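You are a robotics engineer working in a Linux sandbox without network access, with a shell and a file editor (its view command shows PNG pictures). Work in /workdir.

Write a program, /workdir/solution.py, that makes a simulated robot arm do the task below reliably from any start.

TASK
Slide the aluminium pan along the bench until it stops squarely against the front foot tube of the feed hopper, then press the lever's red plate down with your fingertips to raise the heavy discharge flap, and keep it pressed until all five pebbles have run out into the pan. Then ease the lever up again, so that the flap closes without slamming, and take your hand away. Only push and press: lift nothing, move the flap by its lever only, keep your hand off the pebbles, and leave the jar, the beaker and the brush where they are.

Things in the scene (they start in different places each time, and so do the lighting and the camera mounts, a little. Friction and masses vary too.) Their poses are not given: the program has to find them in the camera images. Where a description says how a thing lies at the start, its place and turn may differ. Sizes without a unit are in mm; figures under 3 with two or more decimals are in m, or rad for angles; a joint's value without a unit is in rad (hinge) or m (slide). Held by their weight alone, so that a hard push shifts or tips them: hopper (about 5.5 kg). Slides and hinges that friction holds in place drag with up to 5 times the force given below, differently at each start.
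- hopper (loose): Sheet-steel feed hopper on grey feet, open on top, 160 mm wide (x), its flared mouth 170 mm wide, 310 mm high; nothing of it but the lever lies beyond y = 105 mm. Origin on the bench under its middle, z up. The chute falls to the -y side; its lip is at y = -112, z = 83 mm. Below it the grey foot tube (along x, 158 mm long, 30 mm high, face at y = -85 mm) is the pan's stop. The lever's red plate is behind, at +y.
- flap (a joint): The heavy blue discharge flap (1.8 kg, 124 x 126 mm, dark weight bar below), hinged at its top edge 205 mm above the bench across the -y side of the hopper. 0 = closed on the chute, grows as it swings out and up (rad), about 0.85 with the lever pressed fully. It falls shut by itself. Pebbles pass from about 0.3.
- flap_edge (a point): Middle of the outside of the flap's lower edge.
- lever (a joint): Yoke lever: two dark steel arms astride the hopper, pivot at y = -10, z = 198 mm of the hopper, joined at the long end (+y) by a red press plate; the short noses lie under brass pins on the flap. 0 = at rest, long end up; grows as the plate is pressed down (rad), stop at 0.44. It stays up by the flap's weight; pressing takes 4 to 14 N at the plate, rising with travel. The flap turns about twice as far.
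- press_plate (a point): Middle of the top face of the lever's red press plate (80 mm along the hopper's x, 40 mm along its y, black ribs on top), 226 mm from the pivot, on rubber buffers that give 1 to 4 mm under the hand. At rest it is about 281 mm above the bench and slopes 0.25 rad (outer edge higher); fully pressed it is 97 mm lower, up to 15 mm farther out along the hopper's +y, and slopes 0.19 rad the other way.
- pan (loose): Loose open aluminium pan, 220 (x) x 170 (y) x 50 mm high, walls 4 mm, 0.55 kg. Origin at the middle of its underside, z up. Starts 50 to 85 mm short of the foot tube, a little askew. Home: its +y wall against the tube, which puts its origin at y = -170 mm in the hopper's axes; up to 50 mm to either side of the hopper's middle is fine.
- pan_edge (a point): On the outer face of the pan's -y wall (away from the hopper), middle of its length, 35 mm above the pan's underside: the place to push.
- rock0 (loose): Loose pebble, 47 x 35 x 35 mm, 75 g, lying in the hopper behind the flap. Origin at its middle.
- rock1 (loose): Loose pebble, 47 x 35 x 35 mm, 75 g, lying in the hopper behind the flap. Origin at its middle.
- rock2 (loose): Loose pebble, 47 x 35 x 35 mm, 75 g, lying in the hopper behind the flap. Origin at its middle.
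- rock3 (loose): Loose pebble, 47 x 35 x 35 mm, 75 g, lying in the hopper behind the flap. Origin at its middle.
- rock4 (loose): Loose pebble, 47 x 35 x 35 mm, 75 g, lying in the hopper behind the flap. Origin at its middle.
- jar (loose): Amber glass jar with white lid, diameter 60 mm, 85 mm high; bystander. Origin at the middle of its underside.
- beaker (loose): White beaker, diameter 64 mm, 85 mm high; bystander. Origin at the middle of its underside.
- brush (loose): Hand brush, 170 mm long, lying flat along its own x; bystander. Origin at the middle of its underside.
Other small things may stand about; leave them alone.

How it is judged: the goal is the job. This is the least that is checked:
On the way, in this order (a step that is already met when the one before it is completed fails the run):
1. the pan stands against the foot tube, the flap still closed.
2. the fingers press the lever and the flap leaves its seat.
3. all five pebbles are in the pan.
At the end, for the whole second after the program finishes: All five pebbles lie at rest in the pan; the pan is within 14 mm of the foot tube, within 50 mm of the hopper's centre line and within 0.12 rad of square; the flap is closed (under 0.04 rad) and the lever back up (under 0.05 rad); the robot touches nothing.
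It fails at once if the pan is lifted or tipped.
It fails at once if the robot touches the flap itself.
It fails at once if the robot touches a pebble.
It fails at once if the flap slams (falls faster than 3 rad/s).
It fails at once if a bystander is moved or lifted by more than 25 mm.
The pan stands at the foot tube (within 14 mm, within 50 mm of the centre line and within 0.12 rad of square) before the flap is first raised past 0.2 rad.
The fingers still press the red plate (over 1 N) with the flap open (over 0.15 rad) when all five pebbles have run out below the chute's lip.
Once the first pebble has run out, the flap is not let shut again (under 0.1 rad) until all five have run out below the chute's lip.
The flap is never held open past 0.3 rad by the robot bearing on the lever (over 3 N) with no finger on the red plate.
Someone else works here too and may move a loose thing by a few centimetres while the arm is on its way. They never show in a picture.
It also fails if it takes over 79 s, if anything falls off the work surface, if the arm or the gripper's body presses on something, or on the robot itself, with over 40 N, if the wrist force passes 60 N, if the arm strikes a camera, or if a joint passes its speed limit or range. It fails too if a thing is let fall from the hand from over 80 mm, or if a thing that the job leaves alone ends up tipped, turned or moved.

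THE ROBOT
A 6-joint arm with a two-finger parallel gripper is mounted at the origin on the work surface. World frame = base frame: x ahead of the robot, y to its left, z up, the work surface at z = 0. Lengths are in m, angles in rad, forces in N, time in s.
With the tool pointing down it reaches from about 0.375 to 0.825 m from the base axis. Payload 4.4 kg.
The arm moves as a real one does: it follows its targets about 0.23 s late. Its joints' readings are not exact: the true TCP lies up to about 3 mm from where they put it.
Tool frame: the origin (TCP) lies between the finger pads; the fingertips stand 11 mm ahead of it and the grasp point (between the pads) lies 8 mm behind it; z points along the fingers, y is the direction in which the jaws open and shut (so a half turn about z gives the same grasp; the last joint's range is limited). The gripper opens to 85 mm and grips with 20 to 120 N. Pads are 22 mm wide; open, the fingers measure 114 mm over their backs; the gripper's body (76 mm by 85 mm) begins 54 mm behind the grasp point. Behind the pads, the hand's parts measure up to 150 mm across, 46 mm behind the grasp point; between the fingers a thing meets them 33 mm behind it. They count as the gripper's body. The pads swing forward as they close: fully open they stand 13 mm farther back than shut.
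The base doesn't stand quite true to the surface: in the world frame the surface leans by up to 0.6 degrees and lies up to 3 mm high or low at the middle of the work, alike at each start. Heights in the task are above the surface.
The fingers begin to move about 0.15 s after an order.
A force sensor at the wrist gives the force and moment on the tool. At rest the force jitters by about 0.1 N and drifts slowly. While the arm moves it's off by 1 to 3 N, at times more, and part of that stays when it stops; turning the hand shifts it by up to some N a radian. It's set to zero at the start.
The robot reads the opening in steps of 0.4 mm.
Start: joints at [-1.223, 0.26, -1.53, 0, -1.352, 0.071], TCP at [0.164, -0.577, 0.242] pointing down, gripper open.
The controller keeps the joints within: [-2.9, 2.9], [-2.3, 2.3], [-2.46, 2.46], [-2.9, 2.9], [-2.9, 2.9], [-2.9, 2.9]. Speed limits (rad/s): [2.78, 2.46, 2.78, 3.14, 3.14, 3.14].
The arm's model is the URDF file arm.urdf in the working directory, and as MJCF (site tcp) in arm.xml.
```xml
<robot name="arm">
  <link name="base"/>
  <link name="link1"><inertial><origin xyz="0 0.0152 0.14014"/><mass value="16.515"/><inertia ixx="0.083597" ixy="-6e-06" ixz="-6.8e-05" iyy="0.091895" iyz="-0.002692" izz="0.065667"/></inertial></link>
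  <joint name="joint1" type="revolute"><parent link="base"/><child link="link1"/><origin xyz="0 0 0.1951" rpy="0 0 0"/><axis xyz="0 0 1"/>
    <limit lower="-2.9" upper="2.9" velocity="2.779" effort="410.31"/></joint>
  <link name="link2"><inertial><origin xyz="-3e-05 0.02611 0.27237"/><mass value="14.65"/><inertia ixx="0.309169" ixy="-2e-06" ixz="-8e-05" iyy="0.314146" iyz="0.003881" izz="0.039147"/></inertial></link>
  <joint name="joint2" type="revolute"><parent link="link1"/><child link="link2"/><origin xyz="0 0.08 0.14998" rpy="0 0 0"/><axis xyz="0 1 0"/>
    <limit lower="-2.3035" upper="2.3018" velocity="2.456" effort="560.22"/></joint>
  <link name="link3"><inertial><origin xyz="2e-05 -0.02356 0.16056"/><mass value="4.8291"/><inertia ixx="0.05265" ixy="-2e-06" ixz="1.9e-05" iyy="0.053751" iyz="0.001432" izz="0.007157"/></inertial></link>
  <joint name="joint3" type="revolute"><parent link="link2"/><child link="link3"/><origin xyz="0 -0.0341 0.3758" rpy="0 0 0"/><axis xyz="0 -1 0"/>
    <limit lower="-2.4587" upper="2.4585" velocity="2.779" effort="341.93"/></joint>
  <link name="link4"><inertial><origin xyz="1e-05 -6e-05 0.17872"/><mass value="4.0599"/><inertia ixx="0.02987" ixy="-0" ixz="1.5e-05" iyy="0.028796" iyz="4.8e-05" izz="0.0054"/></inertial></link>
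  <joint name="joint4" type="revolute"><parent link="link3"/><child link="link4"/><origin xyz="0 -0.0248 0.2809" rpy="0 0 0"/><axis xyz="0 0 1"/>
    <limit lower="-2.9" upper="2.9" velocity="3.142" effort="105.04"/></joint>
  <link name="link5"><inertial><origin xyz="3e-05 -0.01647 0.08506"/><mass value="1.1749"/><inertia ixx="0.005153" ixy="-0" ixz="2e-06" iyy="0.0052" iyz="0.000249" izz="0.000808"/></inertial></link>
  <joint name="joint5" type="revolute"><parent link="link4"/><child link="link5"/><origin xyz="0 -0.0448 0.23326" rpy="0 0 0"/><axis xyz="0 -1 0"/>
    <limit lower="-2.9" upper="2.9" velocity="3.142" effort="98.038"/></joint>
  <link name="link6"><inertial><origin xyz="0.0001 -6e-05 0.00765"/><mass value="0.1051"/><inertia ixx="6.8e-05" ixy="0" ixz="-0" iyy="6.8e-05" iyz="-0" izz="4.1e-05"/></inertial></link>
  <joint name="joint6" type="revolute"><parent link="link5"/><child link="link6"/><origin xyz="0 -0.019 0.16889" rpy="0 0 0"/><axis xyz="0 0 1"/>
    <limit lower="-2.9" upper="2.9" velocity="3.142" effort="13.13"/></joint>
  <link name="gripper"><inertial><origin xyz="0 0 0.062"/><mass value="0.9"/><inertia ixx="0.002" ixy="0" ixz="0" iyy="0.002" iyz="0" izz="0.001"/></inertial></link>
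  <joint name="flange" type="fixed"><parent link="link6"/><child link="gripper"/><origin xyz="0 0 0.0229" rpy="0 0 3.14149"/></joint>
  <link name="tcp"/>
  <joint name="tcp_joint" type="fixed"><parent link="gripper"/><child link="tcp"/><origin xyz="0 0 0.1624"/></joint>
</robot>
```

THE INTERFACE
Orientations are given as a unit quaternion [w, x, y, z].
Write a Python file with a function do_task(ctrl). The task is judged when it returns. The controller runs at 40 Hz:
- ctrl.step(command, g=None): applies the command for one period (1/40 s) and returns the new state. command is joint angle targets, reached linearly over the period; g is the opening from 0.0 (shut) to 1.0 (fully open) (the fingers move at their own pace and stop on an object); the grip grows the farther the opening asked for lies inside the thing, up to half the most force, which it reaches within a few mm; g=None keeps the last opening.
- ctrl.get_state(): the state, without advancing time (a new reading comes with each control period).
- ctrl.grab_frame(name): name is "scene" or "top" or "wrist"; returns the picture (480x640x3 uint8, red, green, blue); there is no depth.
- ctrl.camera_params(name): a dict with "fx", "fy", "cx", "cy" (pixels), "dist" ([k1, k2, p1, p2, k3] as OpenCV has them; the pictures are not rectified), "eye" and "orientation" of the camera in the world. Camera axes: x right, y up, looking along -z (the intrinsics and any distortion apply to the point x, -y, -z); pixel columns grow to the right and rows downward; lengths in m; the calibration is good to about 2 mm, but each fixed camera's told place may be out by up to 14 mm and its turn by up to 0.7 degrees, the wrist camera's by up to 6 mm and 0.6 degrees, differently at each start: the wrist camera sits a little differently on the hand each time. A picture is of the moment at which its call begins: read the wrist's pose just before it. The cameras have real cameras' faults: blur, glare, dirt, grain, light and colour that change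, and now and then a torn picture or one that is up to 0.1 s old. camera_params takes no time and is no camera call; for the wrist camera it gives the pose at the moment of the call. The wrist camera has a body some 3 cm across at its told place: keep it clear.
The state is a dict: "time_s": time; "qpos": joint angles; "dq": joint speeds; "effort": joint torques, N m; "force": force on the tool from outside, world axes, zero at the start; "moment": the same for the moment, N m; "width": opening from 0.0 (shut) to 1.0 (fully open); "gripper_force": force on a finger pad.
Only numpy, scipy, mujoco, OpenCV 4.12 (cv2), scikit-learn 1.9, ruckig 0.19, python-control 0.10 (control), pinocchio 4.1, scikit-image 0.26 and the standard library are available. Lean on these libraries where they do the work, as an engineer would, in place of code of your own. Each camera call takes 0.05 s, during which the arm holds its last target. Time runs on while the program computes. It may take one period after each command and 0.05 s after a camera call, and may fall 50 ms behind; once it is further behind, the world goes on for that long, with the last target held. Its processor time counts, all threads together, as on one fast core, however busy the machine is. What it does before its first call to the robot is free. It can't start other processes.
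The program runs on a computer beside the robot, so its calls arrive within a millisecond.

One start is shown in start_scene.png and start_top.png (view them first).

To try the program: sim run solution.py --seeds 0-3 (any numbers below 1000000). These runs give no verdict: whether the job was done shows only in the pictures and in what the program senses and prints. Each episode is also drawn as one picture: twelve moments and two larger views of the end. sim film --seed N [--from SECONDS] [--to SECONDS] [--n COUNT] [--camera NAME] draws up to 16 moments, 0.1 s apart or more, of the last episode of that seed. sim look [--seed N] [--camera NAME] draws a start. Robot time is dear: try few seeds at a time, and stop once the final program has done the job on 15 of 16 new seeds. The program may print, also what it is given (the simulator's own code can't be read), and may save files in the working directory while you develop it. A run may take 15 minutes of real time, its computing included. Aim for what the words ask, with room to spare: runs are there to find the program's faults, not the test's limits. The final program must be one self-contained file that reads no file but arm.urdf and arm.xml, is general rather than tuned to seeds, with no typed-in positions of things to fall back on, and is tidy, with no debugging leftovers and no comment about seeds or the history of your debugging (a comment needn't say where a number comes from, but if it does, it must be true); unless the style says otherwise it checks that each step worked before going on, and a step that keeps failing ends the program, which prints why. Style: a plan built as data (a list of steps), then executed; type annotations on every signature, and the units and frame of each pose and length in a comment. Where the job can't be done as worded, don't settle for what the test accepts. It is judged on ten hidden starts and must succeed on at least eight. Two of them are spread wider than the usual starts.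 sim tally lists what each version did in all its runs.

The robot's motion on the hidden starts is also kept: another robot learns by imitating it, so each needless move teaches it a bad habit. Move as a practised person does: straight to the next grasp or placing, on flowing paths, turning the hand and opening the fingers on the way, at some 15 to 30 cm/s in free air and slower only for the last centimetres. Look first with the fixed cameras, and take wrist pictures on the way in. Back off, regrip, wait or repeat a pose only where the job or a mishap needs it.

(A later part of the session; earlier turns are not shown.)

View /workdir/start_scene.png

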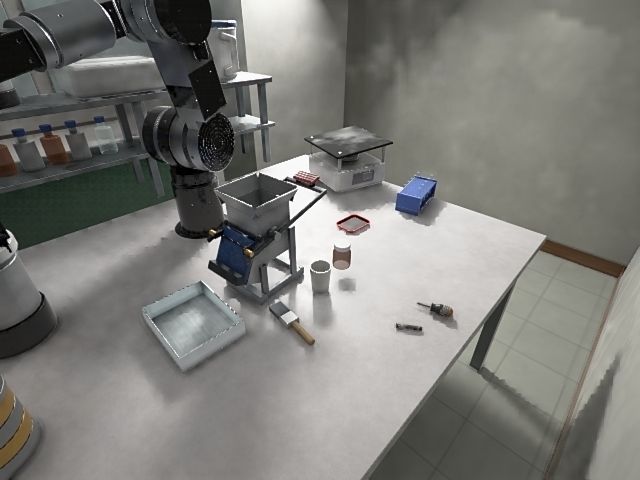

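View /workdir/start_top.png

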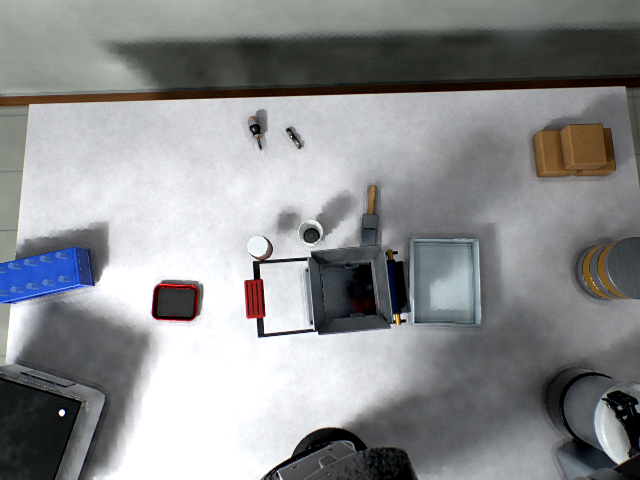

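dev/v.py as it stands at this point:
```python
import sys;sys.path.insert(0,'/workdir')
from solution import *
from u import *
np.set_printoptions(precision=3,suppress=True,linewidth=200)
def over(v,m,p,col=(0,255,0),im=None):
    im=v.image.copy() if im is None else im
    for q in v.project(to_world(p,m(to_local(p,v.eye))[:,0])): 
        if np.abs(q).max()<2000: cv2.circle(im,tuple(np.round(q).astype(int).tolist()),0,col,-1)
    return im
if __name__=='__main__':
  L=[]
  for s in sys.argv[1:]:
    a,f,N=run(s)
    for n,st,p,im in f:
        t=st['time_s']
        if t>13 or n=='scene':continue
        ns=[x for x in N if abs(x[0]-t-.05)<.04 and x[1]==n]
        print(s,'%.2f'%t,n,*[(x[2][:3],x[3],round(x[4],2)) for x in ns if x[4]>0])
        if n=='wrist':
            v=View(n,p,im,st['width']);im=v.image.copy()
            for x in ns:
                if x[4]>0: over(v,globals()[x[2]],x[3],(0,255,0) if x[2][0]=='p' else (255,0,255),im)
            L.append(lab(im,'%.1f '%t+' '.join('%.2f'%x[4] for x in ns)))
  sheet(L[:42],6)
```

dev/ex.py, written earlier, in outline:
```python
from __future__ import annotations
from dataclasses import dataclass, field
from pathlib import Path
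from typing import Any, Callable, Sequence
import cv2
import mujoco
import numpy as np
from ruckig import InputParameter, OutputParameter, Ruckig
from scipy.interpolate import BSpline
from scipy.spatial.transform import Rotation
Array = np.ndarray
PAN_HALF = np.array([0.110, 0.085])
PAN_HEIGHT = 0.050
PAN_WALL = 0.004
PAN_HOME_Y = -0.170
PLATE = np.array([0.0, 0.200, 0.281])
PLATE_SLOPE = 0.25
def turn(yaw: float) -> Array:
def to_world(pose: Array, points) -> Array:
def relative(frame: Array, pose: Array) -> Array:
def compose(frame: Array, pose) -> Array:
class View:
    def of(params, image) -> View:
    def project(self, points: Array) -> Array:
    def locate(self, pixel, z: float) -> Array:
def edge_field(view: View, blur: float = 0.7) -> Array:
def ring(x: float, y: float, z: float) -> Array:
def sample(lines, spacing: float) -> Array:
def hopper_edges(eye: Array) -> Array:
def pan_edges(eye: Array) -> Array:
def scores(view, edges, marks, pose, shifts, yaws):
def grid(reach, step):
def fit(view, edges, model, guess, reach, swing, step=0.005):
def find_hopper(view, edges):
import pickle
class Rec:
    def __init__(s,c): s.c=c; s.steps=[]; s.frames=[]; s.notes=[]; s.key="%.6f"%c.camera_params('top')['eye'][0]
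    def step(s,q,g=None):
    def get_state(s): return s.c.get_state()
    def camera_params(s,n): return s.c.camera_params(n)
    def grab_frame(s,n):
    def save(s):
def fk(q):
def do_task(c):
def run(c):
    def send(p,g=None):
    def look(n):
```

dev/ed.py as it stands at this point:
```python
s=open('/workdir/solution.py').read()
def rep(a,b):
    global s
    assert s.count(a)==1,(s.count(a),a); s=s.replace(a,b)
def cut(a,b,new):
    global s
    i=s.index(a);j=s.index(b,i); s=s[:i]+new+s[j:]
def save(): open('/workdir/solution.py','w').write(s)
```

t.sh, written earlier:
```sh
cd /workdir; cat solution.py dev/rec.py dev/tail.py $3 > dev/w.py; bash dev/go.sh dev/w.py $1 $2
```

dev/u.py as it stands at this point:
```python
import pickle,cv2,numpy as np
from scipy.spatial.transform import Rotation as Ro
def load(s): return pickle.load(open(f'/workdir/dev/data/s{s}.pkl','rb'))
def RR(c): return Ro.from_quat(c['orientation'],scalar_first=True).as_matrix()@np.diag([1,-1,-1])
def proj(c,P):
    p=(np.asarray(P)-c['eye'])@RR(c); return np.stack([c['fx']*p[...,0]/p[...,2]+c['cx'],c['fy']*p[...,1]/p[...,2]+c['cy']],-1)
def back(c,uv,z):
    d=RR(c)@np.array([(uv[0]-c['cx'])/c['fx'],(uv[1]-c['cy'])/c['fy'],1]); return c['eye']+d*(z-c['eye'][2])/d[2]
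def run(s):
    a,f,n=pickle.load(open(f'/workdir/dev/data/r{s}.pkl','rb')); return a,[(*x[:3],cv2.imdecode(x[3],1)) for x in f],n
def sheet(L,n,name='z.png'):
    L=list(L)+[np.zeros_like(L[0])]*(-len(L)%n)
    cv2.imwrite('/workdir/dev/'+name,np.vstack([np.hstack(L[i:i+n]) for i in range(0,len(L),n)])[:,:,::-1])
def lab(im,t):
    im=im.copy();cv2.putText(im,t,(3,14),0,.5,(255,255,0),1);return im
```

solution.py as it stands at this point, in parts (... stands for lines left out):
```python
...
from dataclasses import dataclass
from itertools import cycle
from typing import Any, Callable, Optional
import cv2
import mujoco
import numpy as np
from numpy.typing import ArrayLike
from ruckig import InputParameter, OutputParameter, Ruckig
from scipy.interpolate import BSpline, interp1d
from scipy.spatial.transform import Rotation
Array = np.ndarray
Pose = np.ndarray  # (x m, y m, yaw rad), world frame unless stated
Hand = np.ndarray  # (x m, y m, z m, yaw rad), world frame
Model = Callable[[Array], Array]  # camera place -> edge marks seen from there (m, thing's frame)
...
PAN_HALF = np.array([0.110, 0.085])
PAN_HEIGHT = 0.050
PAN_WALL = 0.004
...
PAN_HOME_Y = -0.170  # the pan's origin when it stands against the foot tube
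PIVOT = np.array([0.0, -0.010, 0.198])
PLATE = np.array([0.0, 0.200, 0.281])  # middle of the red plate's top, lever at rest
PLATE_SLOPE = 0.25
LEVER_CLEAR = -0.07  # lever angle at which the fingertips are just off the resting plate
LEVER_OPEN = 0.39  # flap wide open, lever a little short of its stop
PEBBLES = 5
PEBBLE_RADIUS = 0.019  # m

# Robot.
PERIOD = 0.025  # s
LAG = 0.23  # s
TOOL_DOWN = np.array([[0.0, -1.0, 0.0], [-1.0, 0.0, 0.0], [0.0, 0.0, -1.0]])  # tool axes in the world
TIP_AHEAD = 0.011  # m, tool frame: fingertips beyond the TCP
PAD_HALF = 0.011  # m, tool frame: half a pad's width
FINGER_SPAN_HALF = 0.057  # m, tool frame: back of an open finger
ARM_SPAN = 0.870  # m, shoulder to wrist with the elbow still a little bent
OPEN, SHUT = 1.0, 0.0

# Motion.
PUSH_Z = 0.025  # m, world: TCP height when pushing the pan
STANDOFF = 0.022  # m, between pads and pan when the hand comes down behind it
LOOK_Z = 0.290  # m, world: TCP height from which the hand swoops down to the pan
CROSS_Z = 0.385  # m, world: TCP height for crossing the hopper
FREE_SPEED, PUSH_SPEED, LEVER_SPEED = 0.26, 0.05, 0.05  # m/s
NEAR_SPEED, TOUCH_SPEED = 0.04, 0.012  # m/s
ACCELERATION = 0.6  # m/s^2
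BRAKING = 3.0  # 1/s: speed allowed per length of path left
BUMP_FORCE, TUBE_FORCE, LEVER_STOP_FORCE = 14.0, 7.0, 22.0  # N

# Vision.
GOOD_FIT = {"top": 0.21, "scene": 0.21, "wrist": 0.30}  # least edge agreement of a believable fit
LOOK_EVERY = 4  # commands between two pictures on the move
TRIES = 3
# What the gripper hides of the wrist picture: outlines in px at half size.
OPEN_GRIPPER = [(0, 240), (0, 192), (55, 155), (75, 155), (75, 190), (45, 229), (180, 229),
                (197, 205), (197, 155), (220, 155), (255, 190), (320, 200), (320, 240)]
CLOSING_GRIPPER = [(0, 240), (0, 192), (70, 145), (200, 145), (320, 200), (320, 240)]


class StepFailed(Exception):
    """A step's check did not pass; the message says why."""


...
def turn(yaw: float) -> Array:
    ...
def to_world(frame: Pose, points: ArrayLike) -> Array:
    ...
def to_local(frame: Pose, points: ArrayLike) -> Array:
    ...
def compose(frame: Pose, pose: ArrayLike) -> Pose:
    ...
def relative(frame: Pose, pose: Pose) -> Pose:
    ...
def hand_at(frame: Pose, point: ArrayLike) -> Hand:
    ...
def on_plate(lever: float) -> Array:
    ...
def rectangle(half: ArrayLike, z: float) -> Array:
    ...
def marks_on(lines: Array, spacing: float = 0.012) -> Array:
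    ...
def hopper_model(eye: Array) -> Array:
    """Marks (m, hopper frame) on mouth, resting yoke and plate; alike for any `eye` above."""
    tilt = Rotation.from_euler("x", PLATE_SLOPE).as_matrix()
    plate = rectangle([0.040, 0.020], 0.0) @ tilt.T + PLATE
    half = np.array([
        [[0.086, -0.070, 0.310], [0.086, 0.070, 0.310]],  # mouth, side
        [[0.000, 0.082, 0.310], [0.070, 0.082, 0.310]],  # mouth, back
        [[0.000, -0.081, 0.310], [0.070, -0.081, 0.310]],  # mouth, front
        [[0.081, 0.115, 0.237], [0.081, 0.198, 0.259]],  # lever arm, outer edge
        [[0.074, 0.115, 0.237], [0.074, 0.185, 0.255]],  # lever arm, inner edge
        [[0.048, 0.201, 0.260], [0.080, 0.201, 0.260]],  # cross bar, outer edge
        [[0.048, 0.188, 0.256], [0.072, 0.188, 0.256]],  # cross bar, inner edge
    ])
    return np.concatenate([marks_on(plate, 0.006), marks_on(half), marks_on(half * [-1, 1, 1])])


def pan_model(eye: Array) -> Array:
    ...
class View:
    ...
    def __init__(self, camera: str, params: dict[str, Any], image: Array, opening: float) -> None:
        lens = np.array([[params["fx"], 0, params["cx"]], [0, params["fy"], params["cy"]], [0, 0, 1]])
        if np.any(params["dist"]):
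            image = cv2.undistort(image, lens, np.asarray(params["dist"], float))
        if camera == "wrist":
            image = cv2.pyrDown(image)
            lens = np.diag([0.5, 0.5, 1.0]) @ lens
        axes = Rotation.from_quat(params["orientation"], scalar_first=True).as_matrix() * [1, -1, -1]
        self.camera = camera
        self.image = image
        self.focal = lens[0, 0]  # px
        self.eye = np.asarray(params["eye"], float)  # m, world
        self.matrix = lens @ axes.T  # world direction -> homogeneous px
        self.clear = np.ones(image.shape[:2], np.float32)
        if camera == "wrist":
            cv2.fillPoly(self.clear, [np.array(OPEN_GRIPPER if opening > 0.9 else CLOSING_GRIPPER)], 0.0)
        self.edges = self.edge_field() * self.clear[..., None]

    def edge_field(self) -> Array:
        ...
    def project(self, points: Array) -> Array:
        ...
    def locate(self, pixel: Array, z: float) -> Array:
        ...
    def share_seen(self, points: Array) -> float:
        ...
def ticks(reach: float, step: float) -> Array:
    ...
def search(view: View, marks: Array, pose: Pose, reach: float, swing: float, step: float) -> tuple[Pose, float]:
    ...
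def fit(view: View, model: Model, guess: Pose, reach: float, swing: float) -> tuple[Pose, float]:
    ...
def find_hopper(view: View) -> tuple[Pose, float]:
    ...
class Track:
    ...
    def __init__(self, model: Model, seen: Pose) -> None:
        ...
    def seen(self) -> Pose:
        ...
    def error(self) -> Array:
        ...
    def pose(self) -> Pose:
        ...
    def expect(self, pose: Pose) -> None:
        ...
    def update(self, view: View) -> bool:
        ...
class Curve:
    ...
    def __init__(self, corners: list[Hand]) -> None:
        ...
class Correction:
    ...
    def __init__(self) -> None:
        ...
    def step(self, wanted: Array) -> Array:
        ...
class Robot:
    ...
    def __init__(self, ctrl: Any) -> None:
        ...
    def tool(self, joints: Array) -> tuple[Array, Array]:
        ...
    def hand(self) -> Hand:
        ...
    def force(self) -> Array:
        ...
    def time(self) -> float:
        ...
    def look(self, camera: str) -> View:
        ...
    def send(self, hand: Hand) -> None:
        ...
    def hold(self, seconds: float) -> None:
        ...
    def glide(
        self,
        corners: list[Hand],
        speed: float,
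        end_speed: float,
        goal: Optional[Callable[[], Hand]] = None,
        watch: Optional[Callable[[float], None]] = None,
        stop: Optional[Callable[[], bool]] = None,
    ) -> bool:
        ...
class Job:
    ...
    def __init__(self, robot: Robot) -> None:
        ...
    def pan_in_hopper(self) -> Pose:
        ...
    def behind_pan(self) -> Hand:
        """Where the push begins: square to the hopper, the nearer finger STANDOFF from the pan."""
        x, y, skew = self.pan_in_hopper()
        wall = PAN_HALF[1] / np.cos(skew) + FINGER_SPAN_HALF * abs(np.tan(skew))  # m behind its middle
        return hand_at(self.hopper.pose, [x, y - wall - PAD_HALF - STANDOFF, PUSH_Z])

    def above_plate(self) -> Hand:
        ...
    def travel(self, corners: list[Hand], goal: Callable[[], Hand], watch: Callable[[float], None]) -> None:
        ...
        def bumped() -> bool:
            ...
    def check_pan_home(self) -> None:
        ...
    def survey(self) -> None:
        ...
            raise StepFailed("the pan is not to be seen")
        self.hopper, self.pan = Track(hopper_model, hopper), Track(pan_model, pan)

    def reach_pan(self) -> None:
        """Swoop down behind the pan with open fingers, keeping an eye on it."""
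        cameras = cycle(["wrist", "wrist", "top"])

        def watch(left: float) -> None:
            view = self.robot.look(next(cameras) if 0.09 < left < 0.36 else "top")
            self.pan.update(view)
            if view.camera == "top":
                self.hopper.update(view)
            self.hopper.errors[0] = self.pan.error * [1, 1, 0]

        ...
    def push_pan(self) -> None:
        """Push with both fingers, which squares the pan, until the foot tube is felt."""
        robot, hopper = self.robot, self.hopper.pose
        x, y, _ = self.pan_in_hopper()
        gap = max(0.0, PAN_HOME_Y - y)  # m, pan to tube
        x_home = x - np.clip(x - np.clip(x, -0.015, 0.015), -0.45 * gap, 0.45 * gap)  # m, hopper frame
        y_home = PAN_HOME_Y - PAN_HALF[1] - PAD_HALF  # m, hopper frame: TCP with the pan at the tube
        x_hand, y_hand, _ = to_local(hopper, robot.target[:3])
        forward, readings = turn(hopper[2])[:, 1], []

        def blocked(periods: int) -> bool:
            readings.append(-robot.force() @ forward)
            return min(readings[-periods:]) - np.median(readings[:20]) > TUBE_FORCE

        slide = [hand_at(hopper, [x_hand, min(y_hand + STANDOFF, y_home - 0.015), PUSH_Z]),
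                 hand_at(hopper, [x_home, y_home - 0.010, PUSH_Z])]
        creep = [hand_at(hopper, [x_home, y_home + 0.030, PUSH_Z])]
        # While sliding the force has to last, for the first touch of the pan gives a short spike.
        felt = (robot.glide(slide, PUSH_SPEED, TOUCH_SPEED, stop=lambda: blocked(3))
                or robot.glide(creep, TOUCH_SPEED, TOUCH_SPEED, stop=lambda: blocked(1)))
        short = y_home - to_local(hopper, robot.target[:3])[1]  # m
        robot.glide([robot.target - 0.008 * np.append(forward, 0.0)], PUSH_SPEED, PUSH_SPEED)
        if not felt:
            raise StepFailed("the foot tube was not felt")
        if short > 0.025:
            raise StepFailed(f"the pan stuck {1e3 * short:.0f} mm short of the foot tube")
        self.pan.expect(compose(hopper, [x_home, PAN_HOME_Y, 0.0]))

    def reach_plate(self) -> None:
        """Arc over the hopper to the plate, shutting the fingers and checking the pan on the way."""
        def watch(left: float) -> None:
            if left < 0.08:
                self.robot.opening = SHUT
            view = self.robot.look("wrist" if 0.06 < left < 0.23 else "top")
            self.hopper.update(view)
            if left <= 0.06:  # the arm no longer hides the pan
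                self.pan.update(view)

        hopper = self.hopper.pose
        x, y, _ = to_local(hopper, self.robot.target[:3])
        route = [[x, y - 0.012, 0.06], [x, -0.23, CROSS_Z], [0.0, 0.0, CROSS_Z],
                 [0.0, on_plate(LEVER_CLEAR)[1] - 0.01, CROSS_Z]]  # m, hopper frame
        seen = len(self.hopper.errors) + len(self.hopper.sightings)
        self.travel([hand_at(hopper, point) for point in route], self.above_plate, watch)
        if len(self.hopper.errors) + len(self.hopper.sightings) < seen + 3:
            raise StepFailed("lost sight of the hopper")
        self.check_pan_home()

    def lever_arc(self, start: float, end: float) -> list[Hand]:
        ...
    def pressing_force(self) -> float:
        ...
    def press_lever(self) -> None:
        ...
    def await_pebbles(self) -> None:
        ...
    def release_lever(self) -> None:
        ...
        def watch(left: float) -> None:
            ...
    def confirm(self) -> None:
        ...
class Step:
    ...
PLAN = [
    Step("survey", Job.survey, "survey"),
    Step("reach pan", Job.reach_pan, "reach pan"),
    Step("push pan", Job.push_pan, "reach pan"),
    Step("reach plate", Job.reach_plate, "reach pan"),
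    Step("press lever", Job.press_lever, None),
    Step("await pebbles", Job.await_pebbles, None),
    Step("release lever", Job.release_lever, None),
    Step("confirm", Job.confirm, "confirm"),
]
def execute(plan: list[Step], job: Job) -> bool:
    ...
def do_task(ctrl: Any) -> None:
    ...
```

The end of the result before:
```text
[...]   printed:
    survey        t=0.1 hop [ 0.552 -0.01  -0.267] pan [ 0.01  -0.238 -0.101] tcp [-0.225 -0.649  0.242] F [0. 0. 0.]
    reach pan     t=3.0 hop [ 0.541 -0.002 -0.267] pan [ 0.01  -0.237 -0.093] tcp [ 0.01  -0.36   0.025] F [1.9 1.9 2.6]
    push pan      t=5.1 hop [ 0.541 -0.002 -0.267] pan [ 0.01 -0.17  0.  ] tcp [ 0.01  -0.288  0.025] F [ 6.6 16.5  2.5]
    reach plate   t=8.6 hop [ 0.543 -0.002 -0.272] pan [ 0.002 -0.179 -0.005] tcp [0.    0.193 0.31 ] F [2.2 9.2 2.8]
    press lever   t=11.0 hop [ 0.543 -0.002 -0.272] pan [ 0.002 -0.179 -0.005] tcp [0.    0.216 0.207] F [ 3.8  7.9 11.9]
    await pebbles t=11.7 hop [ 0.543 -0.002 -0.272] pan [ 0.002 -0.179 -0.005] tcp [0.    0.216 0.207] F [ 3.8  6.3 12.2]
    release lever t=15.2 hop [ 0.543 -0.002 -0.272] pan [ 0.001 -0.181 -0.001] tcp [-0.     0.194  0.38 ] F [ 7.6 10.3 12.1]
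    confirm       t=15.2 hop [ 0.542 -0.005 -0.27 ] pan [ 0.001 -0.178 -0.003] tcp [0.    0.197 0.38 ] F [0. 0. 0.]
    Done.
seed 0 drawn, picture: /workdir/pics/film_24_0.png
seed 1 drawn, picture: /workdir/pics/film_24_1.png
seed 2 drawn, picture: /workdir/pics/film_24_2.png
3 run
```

```bash
cd /workdir/dev; cat > pl.py <<'E'
from v import *
from ex import fk
import matplotlib;matplotlib.use('Agg');import matplotlib.pyplot as plt
S=sys.argv[1:];fig,ax=plt.subplots(len(S),3,figsize=(19,3.6*len(S)),squeeze=False)
for s,A in zip(S,ax):
    a,f,N=run(s);h=np.median([x[3] for x in N if x[1]=='wrist' and x[2][0]=='h' and x[4]>.3],0)
    t=np.array([x[2]['time_s'] for x in a]);P=to_local(h,[fk(x[2]['qpos'])[0] for x in a]);F=np.array([x[2]['force'] for x in a])@turn(h[2])
    m=P[:,2]<.04;A[0].plot(P[m,1]*1e3,F[m],'.-');A[0].plot(P[m,1]*1e3,P[m,2]*1e3-25,'k');A[0].grid()
    A[1].plot(t,F);A[2].plot(t[1:],np.linalg.norm(np.diff(P,axis=0),axis=1)/np.diff(t),'k');A[2].plot(t,P);A[2].grid()
    print(s,[(round(x[0],1),x[2][0],(relative(h,x[3])*1e3).round().astype(int).tolist(),round(x[4],2)) for x in N if x[1]=='wrist' and x[4]>0])
plt.tight_layout();plt.savefig('z.png',dpi=90)
E
python3 pl.py 0 1 2
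```

View /workdir/dev/z.png

```text
0 [(1.7, 'p', [18, -226, 53], 0.48), (2.0, 'p', [15, -227, 46], 0.44), (2.1, 'p', [19, -226, 62], 0.47), (2.5, 'p', [16, -228, 49], 0.48), (7.7, 'h', [-1, 2, -3], 0.46), (7.9, 'h', [-1, 2, 1], 0.42), (8.0, 'h', [-1, -2, -1], 0.52), (15.3, 'h', [1, -3, 27], 0.46)]
1 [(2.2, 'p', [3, -237, -36], 0.44), (2.4, 'p', [-7, -242, -35], 0.42), (2.7, 'p', [-8, -240, -13], 0.43), (2.8, 'p', [-9, -241, -17], 0.44), (3.1, 'p', [-7, -251, -27], 0.38), (9.4, 'h', [0, 1, -7], 0.46), (9.5, 'h', [0, 21, 0], 0.49), (9.7, 'h', [0, -1, 0], 0.48), (16.9, 'h', [1, -3, 15], 0.44)]
2 [(1.2, 'p', [9, -266, -134], 0.3), (1.4, 'p', [10, -266, -110], 0.3), (1.7, 'p', [9, -233, -97], 0.42), (1.9, 'p', [8, -232, -97], 0.43), (2.1, 'p', [9, -233, -114], 0.43), (7.7, 'h', [4, -69, -67], 0.23), (7.8, 'h', [0, 5, -5], 0.39), (8.0, 'h', [0, -1, 0], 0.49), (15.2, 'h', [0, 0, 17], 0.5)]
```

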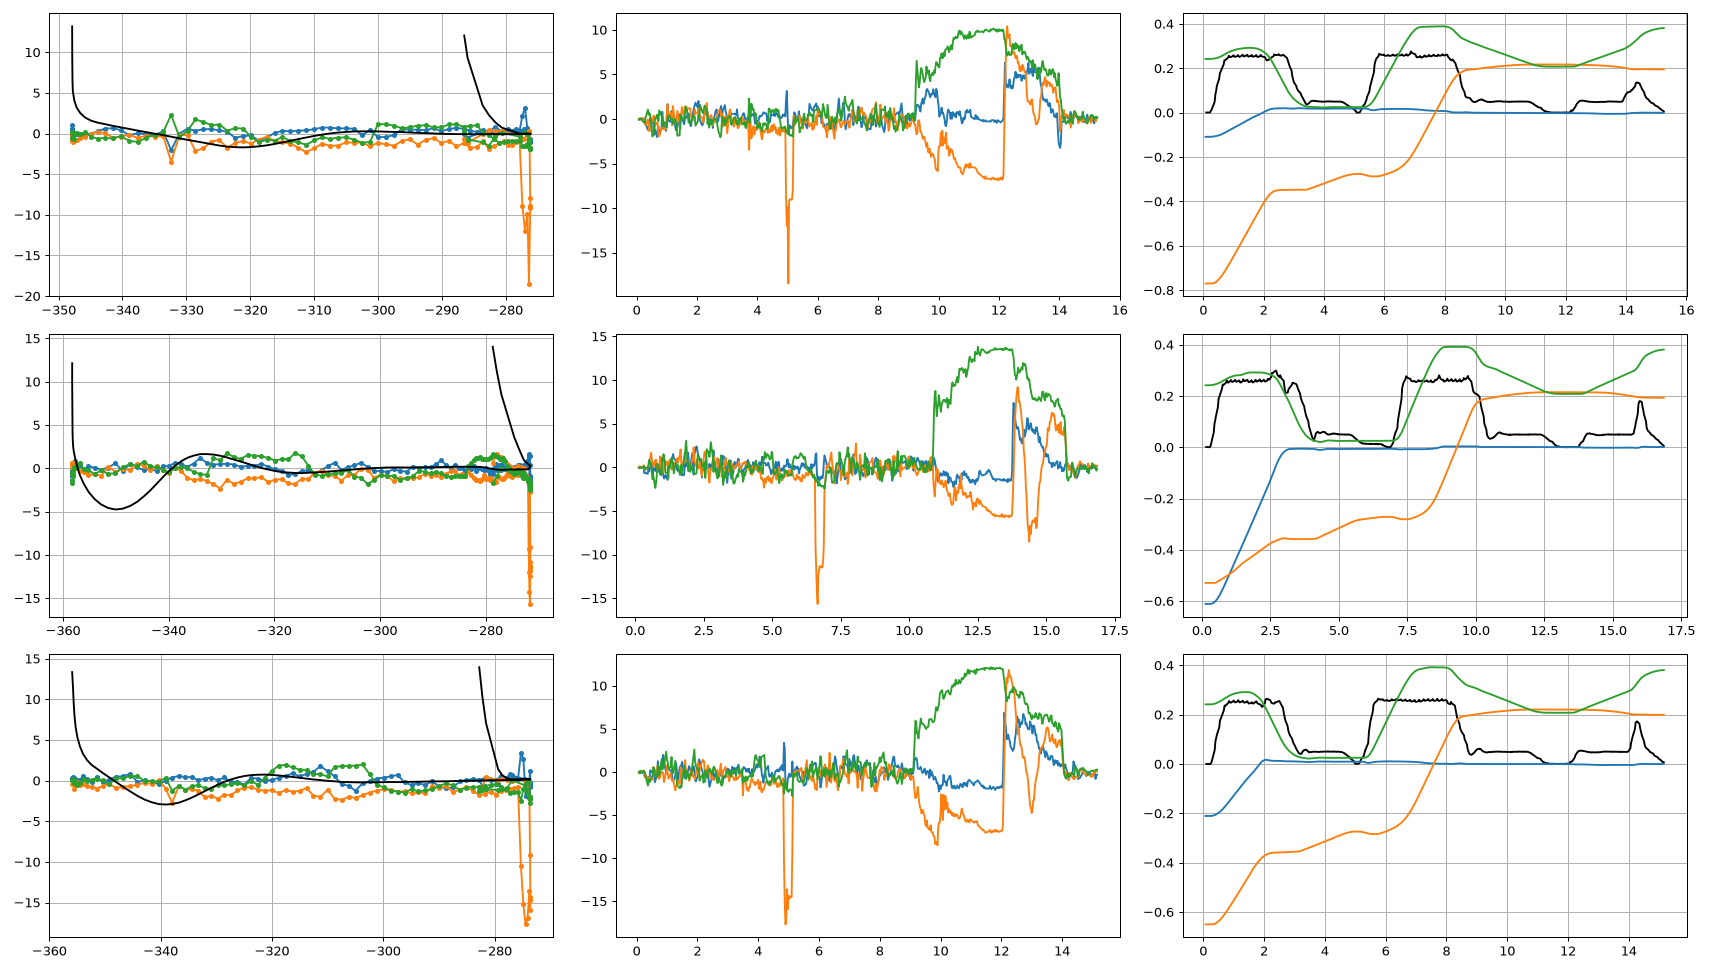

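```bash
cd /workdir/dev; python3 - <<'E'
from ed import *
rep('FINGER_SPAN_HALF = ','FINGER_FRONT = 0.017  # m, tool frame: TCP to a wall that the open fingers push sideways\nFINGER_SPAN_HALF = ')
rep('y - wall - PAD_HALF','y - wall - FINGER_FRONT')
rep('PAN_HALF[1] - PAD_HALF','PAN_HALF[1] - FINGER_FRONT')
rep('y_home - 0.010, PUSH_Z','y_home - 0.007, PUSH_Z')
rep('"wrist": 0.30','"wrist": 0.33')
rep('CLOSING_GRIPPER = [(0, 240), (0, 192), (70, 145), (200, 145), (320, 200), (320, 240)]','SHUT_GRIPPER = [(0, 240), (0, 195), (100, 175), (120, 150), (150, 150), (165, 175), (320, 200), (320, 240)]')
rep('opening > 0.9 else CLOSING_GRIPPER','opening > 0.5 else SHUT_GRIPPER')
rep('''    plate = rectangle([0.040, 0.020], 0.0) @ tilt.T + PLATE
''','''    ribs = [[[-0.035, y, 0.0], [0.035, y, 0.0]] for y in (-0.015, -0.005, 0.005, 0.015)]
    plate = np.concatenate([rectangle([0.040, 0.020], 0.0), ribs]) @ tilt.T + PLATE
''')
rep('np.concatenate([marks_on(plate, 0.006), marks_on(half), marks_on(half * [-1, 1, 1])])','marks_on(np.concatenate([plate, half, half * [-1, 1, 1]]), 0.010)')
rep('''        def watch(left: float) -> None:
            if left < 0.08:''','''        cameras = cycle(["top", "wrist"])

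        def watch(left: float) -> None:
            if left < 0.08:''')
rep('''            view = self.robot.look("wrist" if 0.06 < left < 0.23 else "top")''','''            view = self.robot.look("top" if left > 0.21 else "wrist" if left > 0.07 else next(cameras))''')
rep('if left <= 0.06:','if view.camera == "top" and left <= 0.07:')
save()
E
cat > mv.py <<'E'
from v import *
for s in sys.argv[1:]:
    a,f,N=pickle.load(open(f'data/r{s}.pkl','rb'));h=np.median([x[3] for x in N if x[1]=='top' and x[2][0]=='h' and x[4]>.3],0)
    F=lambda x:'%.1f:%d,%d,%d(%d)'%(x[0],*(relative(h,x[3])*1e3).round(),x[4]*100)
    print('seed',s)
    for k in 'ph':
        T=[x for x in N if x[1]=='top' and x[2][0]==k]
        print('  top',k,*[F(x) for i,x in enumerate(T) if i in(0,len(T)-1) or np.linalg.norm((x[3]-T[i-1][3])*[1,1,.1])>.007],'min %.2f'%min(x[4] for x in T))
        print('  wri',k,*[F(x) for x in N if x[1]=='wrist' and x[2][0]==k and x[4]>0])
E
bash t.sh 4-8 | grep -v -e drawn -e await -e release; python3 mv.py 4 5 6 7 8
```

```text
seed 4: ran (18.56 s, 0.28 s of it while the program computed)
  peaks (forces smoothed over 0.04 s; joint_speed as a share of its limit): {'wrist_N': 17.5, 'joint_speed': 0.3}
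  printed:
    survey        t=0.2 hop [ 0.505 -0.029 -0.283] pan [ 0.008 -0.236 -0.074] tcp [-0.174 -0.621  0.242] F [0. 0. 0.]
    reach pan     t=2.9 hop [ 0.515 -0.041 -0.279] pan [ 0.007 -0.236 -0.069] tcp [ 0.006 -0.364  0.025] F [1.8 1.4 3.3]
    push pan      t=7.0 hop [ 0.515 -0.041 -0.279] pan [ 0.007 -0.17   0.   ] tcp [ 0.007 -0.267  0.025] F [ 1.1 11.9  2. ]
    reach plate   t=10.6 hop [ 0.518 -0.038 -0.273] pan [-0.001 -0.18  -0.011] tcp [-0.     0.193  0.31 ] F [3.3 8.3 2.4]
    press lever   t=12.9 hop [ 0.518 -0.038 -0.273] pan [-0.001 -0.18  -0.011] tcp [0.    0.216 0.207] F [ 6.   5.4 12.8]
    confirm       t=17.2 hop [ 0.519 -0.035 -0.259] pan [-0.006 -0.181 -0.039] tcp [0.002 0.191 0.38 ] F [0. 0. 0.]
    Done.
seed 5: ran (18.46 s, 0.11 s of it while the program computed)
  peaks (forces smoothed over 0.04 s; joint_speed as a share of its limit): {'wrist_N': 16.24, 'joint_speed': 0.23}
  printed:
    survey        t=0.1 hop [ 0.609  0.081 -0.138] pan [-0.025 -0.246 -0.114] tcp [-0.351 -0.713  0.242] F [0. 0. 0.]
    reach pan     t=3.3 hop [ 0.611  0.081 -0.138] pan [-0.025 -0.246 -0.112] tcp [-0.025 -0.376  0.025] F [2.3 1.8 2.6]
    push pan      t=7.0 hop [ 0.611  0.081 -0.138] pan [-0.015 -0.17   0.   ] tcp [-0.015 -0.274  0.025] F [ 3.4 19.8  1.6]
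    reach plate   t=10.4 hop [ 0.61  0.08 -0.14] pan [-0.024 -0.172  0.001] tcp [0.    0.194 0.31 ] F [ 2.9 12.5  2.2]
    press lever   t=12.8 hop [ 0.61  0.08 -0.14] pan [-0.024 -0.172  0.001] tcp [-0.     0.216  0.207] F [ 4.6  5.6 13.3]
    confirm       t=17.1 hop [ 0.61   0.08  -0.139] pan [-0.027 -0.172 -0.022] tcp [-0.     0.194  0.38 ] F [0. 0. 0.]
    Done.
seed 6: ran (17.87 s, 0.2 s of it while the program computed)
  peaks (forces smoothed over 0.04 s; joint_speed as a share of its limit): {'wrist_N': 16.57, 'joint_speed': 0.21}
  printed:
    survey        t=0.1 hop [ 0.589  0.123 -0.078] pan [ 0.029 -0.235 -0.028] tcp [-0.369 -0.731  0.242] F [0. 0. 0.]
    reach pan     t=3.6 hop [ 0.595  0.131 -0.07 ] pan [ 0.026 -0.235 -0.041] tcp [ 0.026 -0.362  0.025] F [2.7 2.3 2.8]
    push pan      t=6.3 hop [ 0.595  0.131 -0.07 ] pan [ 0.015 -0.17   0.   ] tcp [ 0.015 -0.283  0.025] F [ 5.2 15.2  2.5]
    reach plate   t=9.8 hop [ 0.595  0.129 -0.078] pan [ 0.014 -0.17   0.023] tcp [0.    0.194 0.31 ] F [ 2.  11.4  2.4]
    press lever   t=12.2 hop [ 0.595  0.129 -0.078] pan [ 0.014 -0.17   0.023] tcp [-0.     0.216  0.207] F [ 3.3  7.  13. ]
    confirm       t=16.4 hop [ 0.595  0.129 -0.078] pan [ 0.013 -0.173  0.022] tcp [-0.     0.194  0.38 ] F [0. 0. 0.]
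    Done.
seed 7: ran (18.02 s, 0.12 s of it while the program computed)
  peaks (forces smoothed over 0.04 s; joint_speed as a share of its limit): {'wrist_N': 17.49, 'joint_speed': 0.25}
  printed:
    survey        t=0.1 hop [ 0.554  0.147 -0.171] pan [-0.007 -0.224  0.074] tcp [-0.261 -0.78   0.242] F [0. 0. 0.]
    reach pan     t=3.4 hop [ 0.555  0.148 -0.171] pan [-0.007 -0.225  0.073] tcp [-0.007 -0.353  0.025] F [2.5 3.  1.9]
    push pan      t=6.5 hop [ 0.555  0.148 -0.171] pan [-0.007 -0.17   0.   ] tcp [-0.007 -0.276  0.025] F [ 7.3 14.1  4.3]
    reach plate   t=10.0 hop [ 0.561  0.151 -0.167] pan [-0.006 -0.175 -0.011] tcp [0.    0.194 0.31 ] F [3.3 9.7 2. ]
    press lever   t=12.4 hop [ 0.561  0.151 -0.167] pan [-0.006 -0.175 -0.011] tcp [-0.     0.216  0.207] F [ 3.3  6.  13.3]
    confirm       t=16.6 hop [ 0.561  0.151 -0.167] pan [-0.008 -0.176 -0.005] tcp [-0.     0.194  0.38 ] F [0. 0. 0.]
    Done.
seed 8: ran (18.23 s, 0.21 s of it while the program computed)
  peaks (forces smoothed over 0.04 s; joint_speed as a share of its limit): {'wrist_N': 15.25, 'joint_speed': 0.2}
  printed:
    survey        t=0.2 hop [0.469 0.096 0.176] pan [ 0.02  -0.241 -0.044] tcp [-0.419 -0.609  0.242] F [0. 0. 0.]
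    reach pan     t=3.5 hop [0.471 0.102 0.176] pan [ 0.021 -0.24  -0.028] tcp [ 0.021 -0.366  0.025] F [2.4 3.  2.1]
    push pan      t=6.7 hop [0.471 0.102 0.176] pan [ 0.015 -0.17   0.   ] tcp [ 0.015 -0.277  0.025] F [ 4.2 10.2  3.4]
    reach plate   t=10.2 hop [0.471 0.106 0.18 ] pan [ 0.013 -0.172 -0.008] tcp [0.    0.194 0.31 ] F [2.2 8.4 3.2]
    press lever   t=12.6 hop [0.471 0.106 0.18 ] pan [ 0.013 -0.172 -0.008] tcp [-0.     0.216  0.207] F [ 1.7  6.5 12.6]
    confirm       t=16.8 hop [0.47  0.104 0.18 ] pan [ 0.014 -0.177 -0.004] tcp [0.001 0.195 0.38 ] F [0. 0. 0.]
    Done.
5 run

seed 4
  top p 0.2:7,-236,-74(42) 10.0:3,-176,-11(36) 16.9:2,-174,-16(35) min 0.35
  wri p 1.3:18,-277,-59(23) 1.4:20,-274,-55(26) 1.7:21,-245,-67(36) 1.9:19,-245,-62(38) 2.2:19,-245,-59(36)
  top h 0.1:-330,256,-1331(11) 0.1:0,0,0(39) 0.2:1011,-392,1700(0) 0.2:-22,133,3203(19) 0.4:0,0,0(39) 10.6:0,0,-2(30) min 0.00
  wri h 9.5:10,-51,-126(14) 9.7:11,0,18(28) 9.8:10,0,13(32) 10.1:17,-1,39(44) 10.4:13,1,9(38) 17.2:16,1,44(43)
seed 5
  top p 0.1:-25,-246,-114(48) 9.9:-26,-172,-2(46) 16.8:-28,-172,-25(41) min 0.38
  wri p 1.7:-24,-277,-112(26) 1.9:-20,-276,-145(25) 2.1:-21,-246,-114(33) 2.3:-24,-268,-67(29) 2.6:-28,-265,-102(30)
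  top h 0.1:0,0,0(46) 10.2:0,1,1(33) min 0.22
  wri h 9.5:0,-73,60(18) 9.7:-2,2,-8(31) 9.8:-2,-2,-8(37) 10.1:2,-4,11(47) 10.4:0,-1,-4(40) 17.1:2,-2,33(42)
seed 6
  top p 0.1:25,-235,-37(40) 9.3:14,-172,16(35) 16.1:13,-175,15(35) min 0.24
  wri p 1.9:29,-228,-72(36) 2.0:26,-227,-50(46) 2.4:31,-228,-49(46) 2.5:32,-225,-40(43) 2.8:27,-229,-53(45)
  top h 0.1:-1,-1,-8(40) 8.6:100,-55,189(12) 9.3:1,-1,0(22) 9.6:1,1,9(33) min 0.12
  wri h 8.7:5,7,-8(37) 8.8:5,8,-9(50) 9.0:5,7,-8(47) 9.2:5,6,-8(51) 9.4:6,5,0(45) 9.8:2,5,-19(39) 16.4:5,5,14(42)
seed 7
  top p 0.1:-8,-225,70(49) 9.5:-1,-171,-7(39) 16.3:-2,-173,-5(38) min 0.30
  wri p 1.9:6,-243,6(31) 2.1:-4,-244,70(33) 2.3:-3,-222,55(33) 2.6:-7,-223,66(38)
  top h 0.1:0,0,-4(46) 8.6:55,25,295(19) 8.8:79,-30,125(16) 9.5:0,-1,0(27) 9.8:0,0,4(38) min 0.16
  wri h 9.1:5,-68,-88(20) 9.2:6,6,0(44) 9.3:7,6,-8(44) 9.7:7,4,4(47) 9.9:5,4,-6(43) 16.6:8,4,23(46)
seed 8
  top p 0.2:20,-241,-44(49) 9.7:14,-168,-4(45) 16.6:13,-175,2(41) min 0.29
  wri p 1.8:23,-234,-20(39) 2.0:25,-256,-47(31) 2.3:27,-236,-46(42) 2.4:24,-234,-28(43) 2.7:23,-236,-47(41)
  top h 0.1:0,0,0(45) 0.1:94,-733,-1792(15) 0.2:110,-865,-180(19) 0.3:0,0,0(45) 9.0:64,21,-125(20) 9.7:1,1,0(26) 10.0:1,0,0(39) min 0.15
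  wri h 9.1:4,11,0(37) 9.3:4,11,4(48) 9.4:3,10,4(46) 9.6:3,18,4(45) 9.9:2,8,0(49) 10.2:3,8,4(43) 16.8:0,8,6(45)
```

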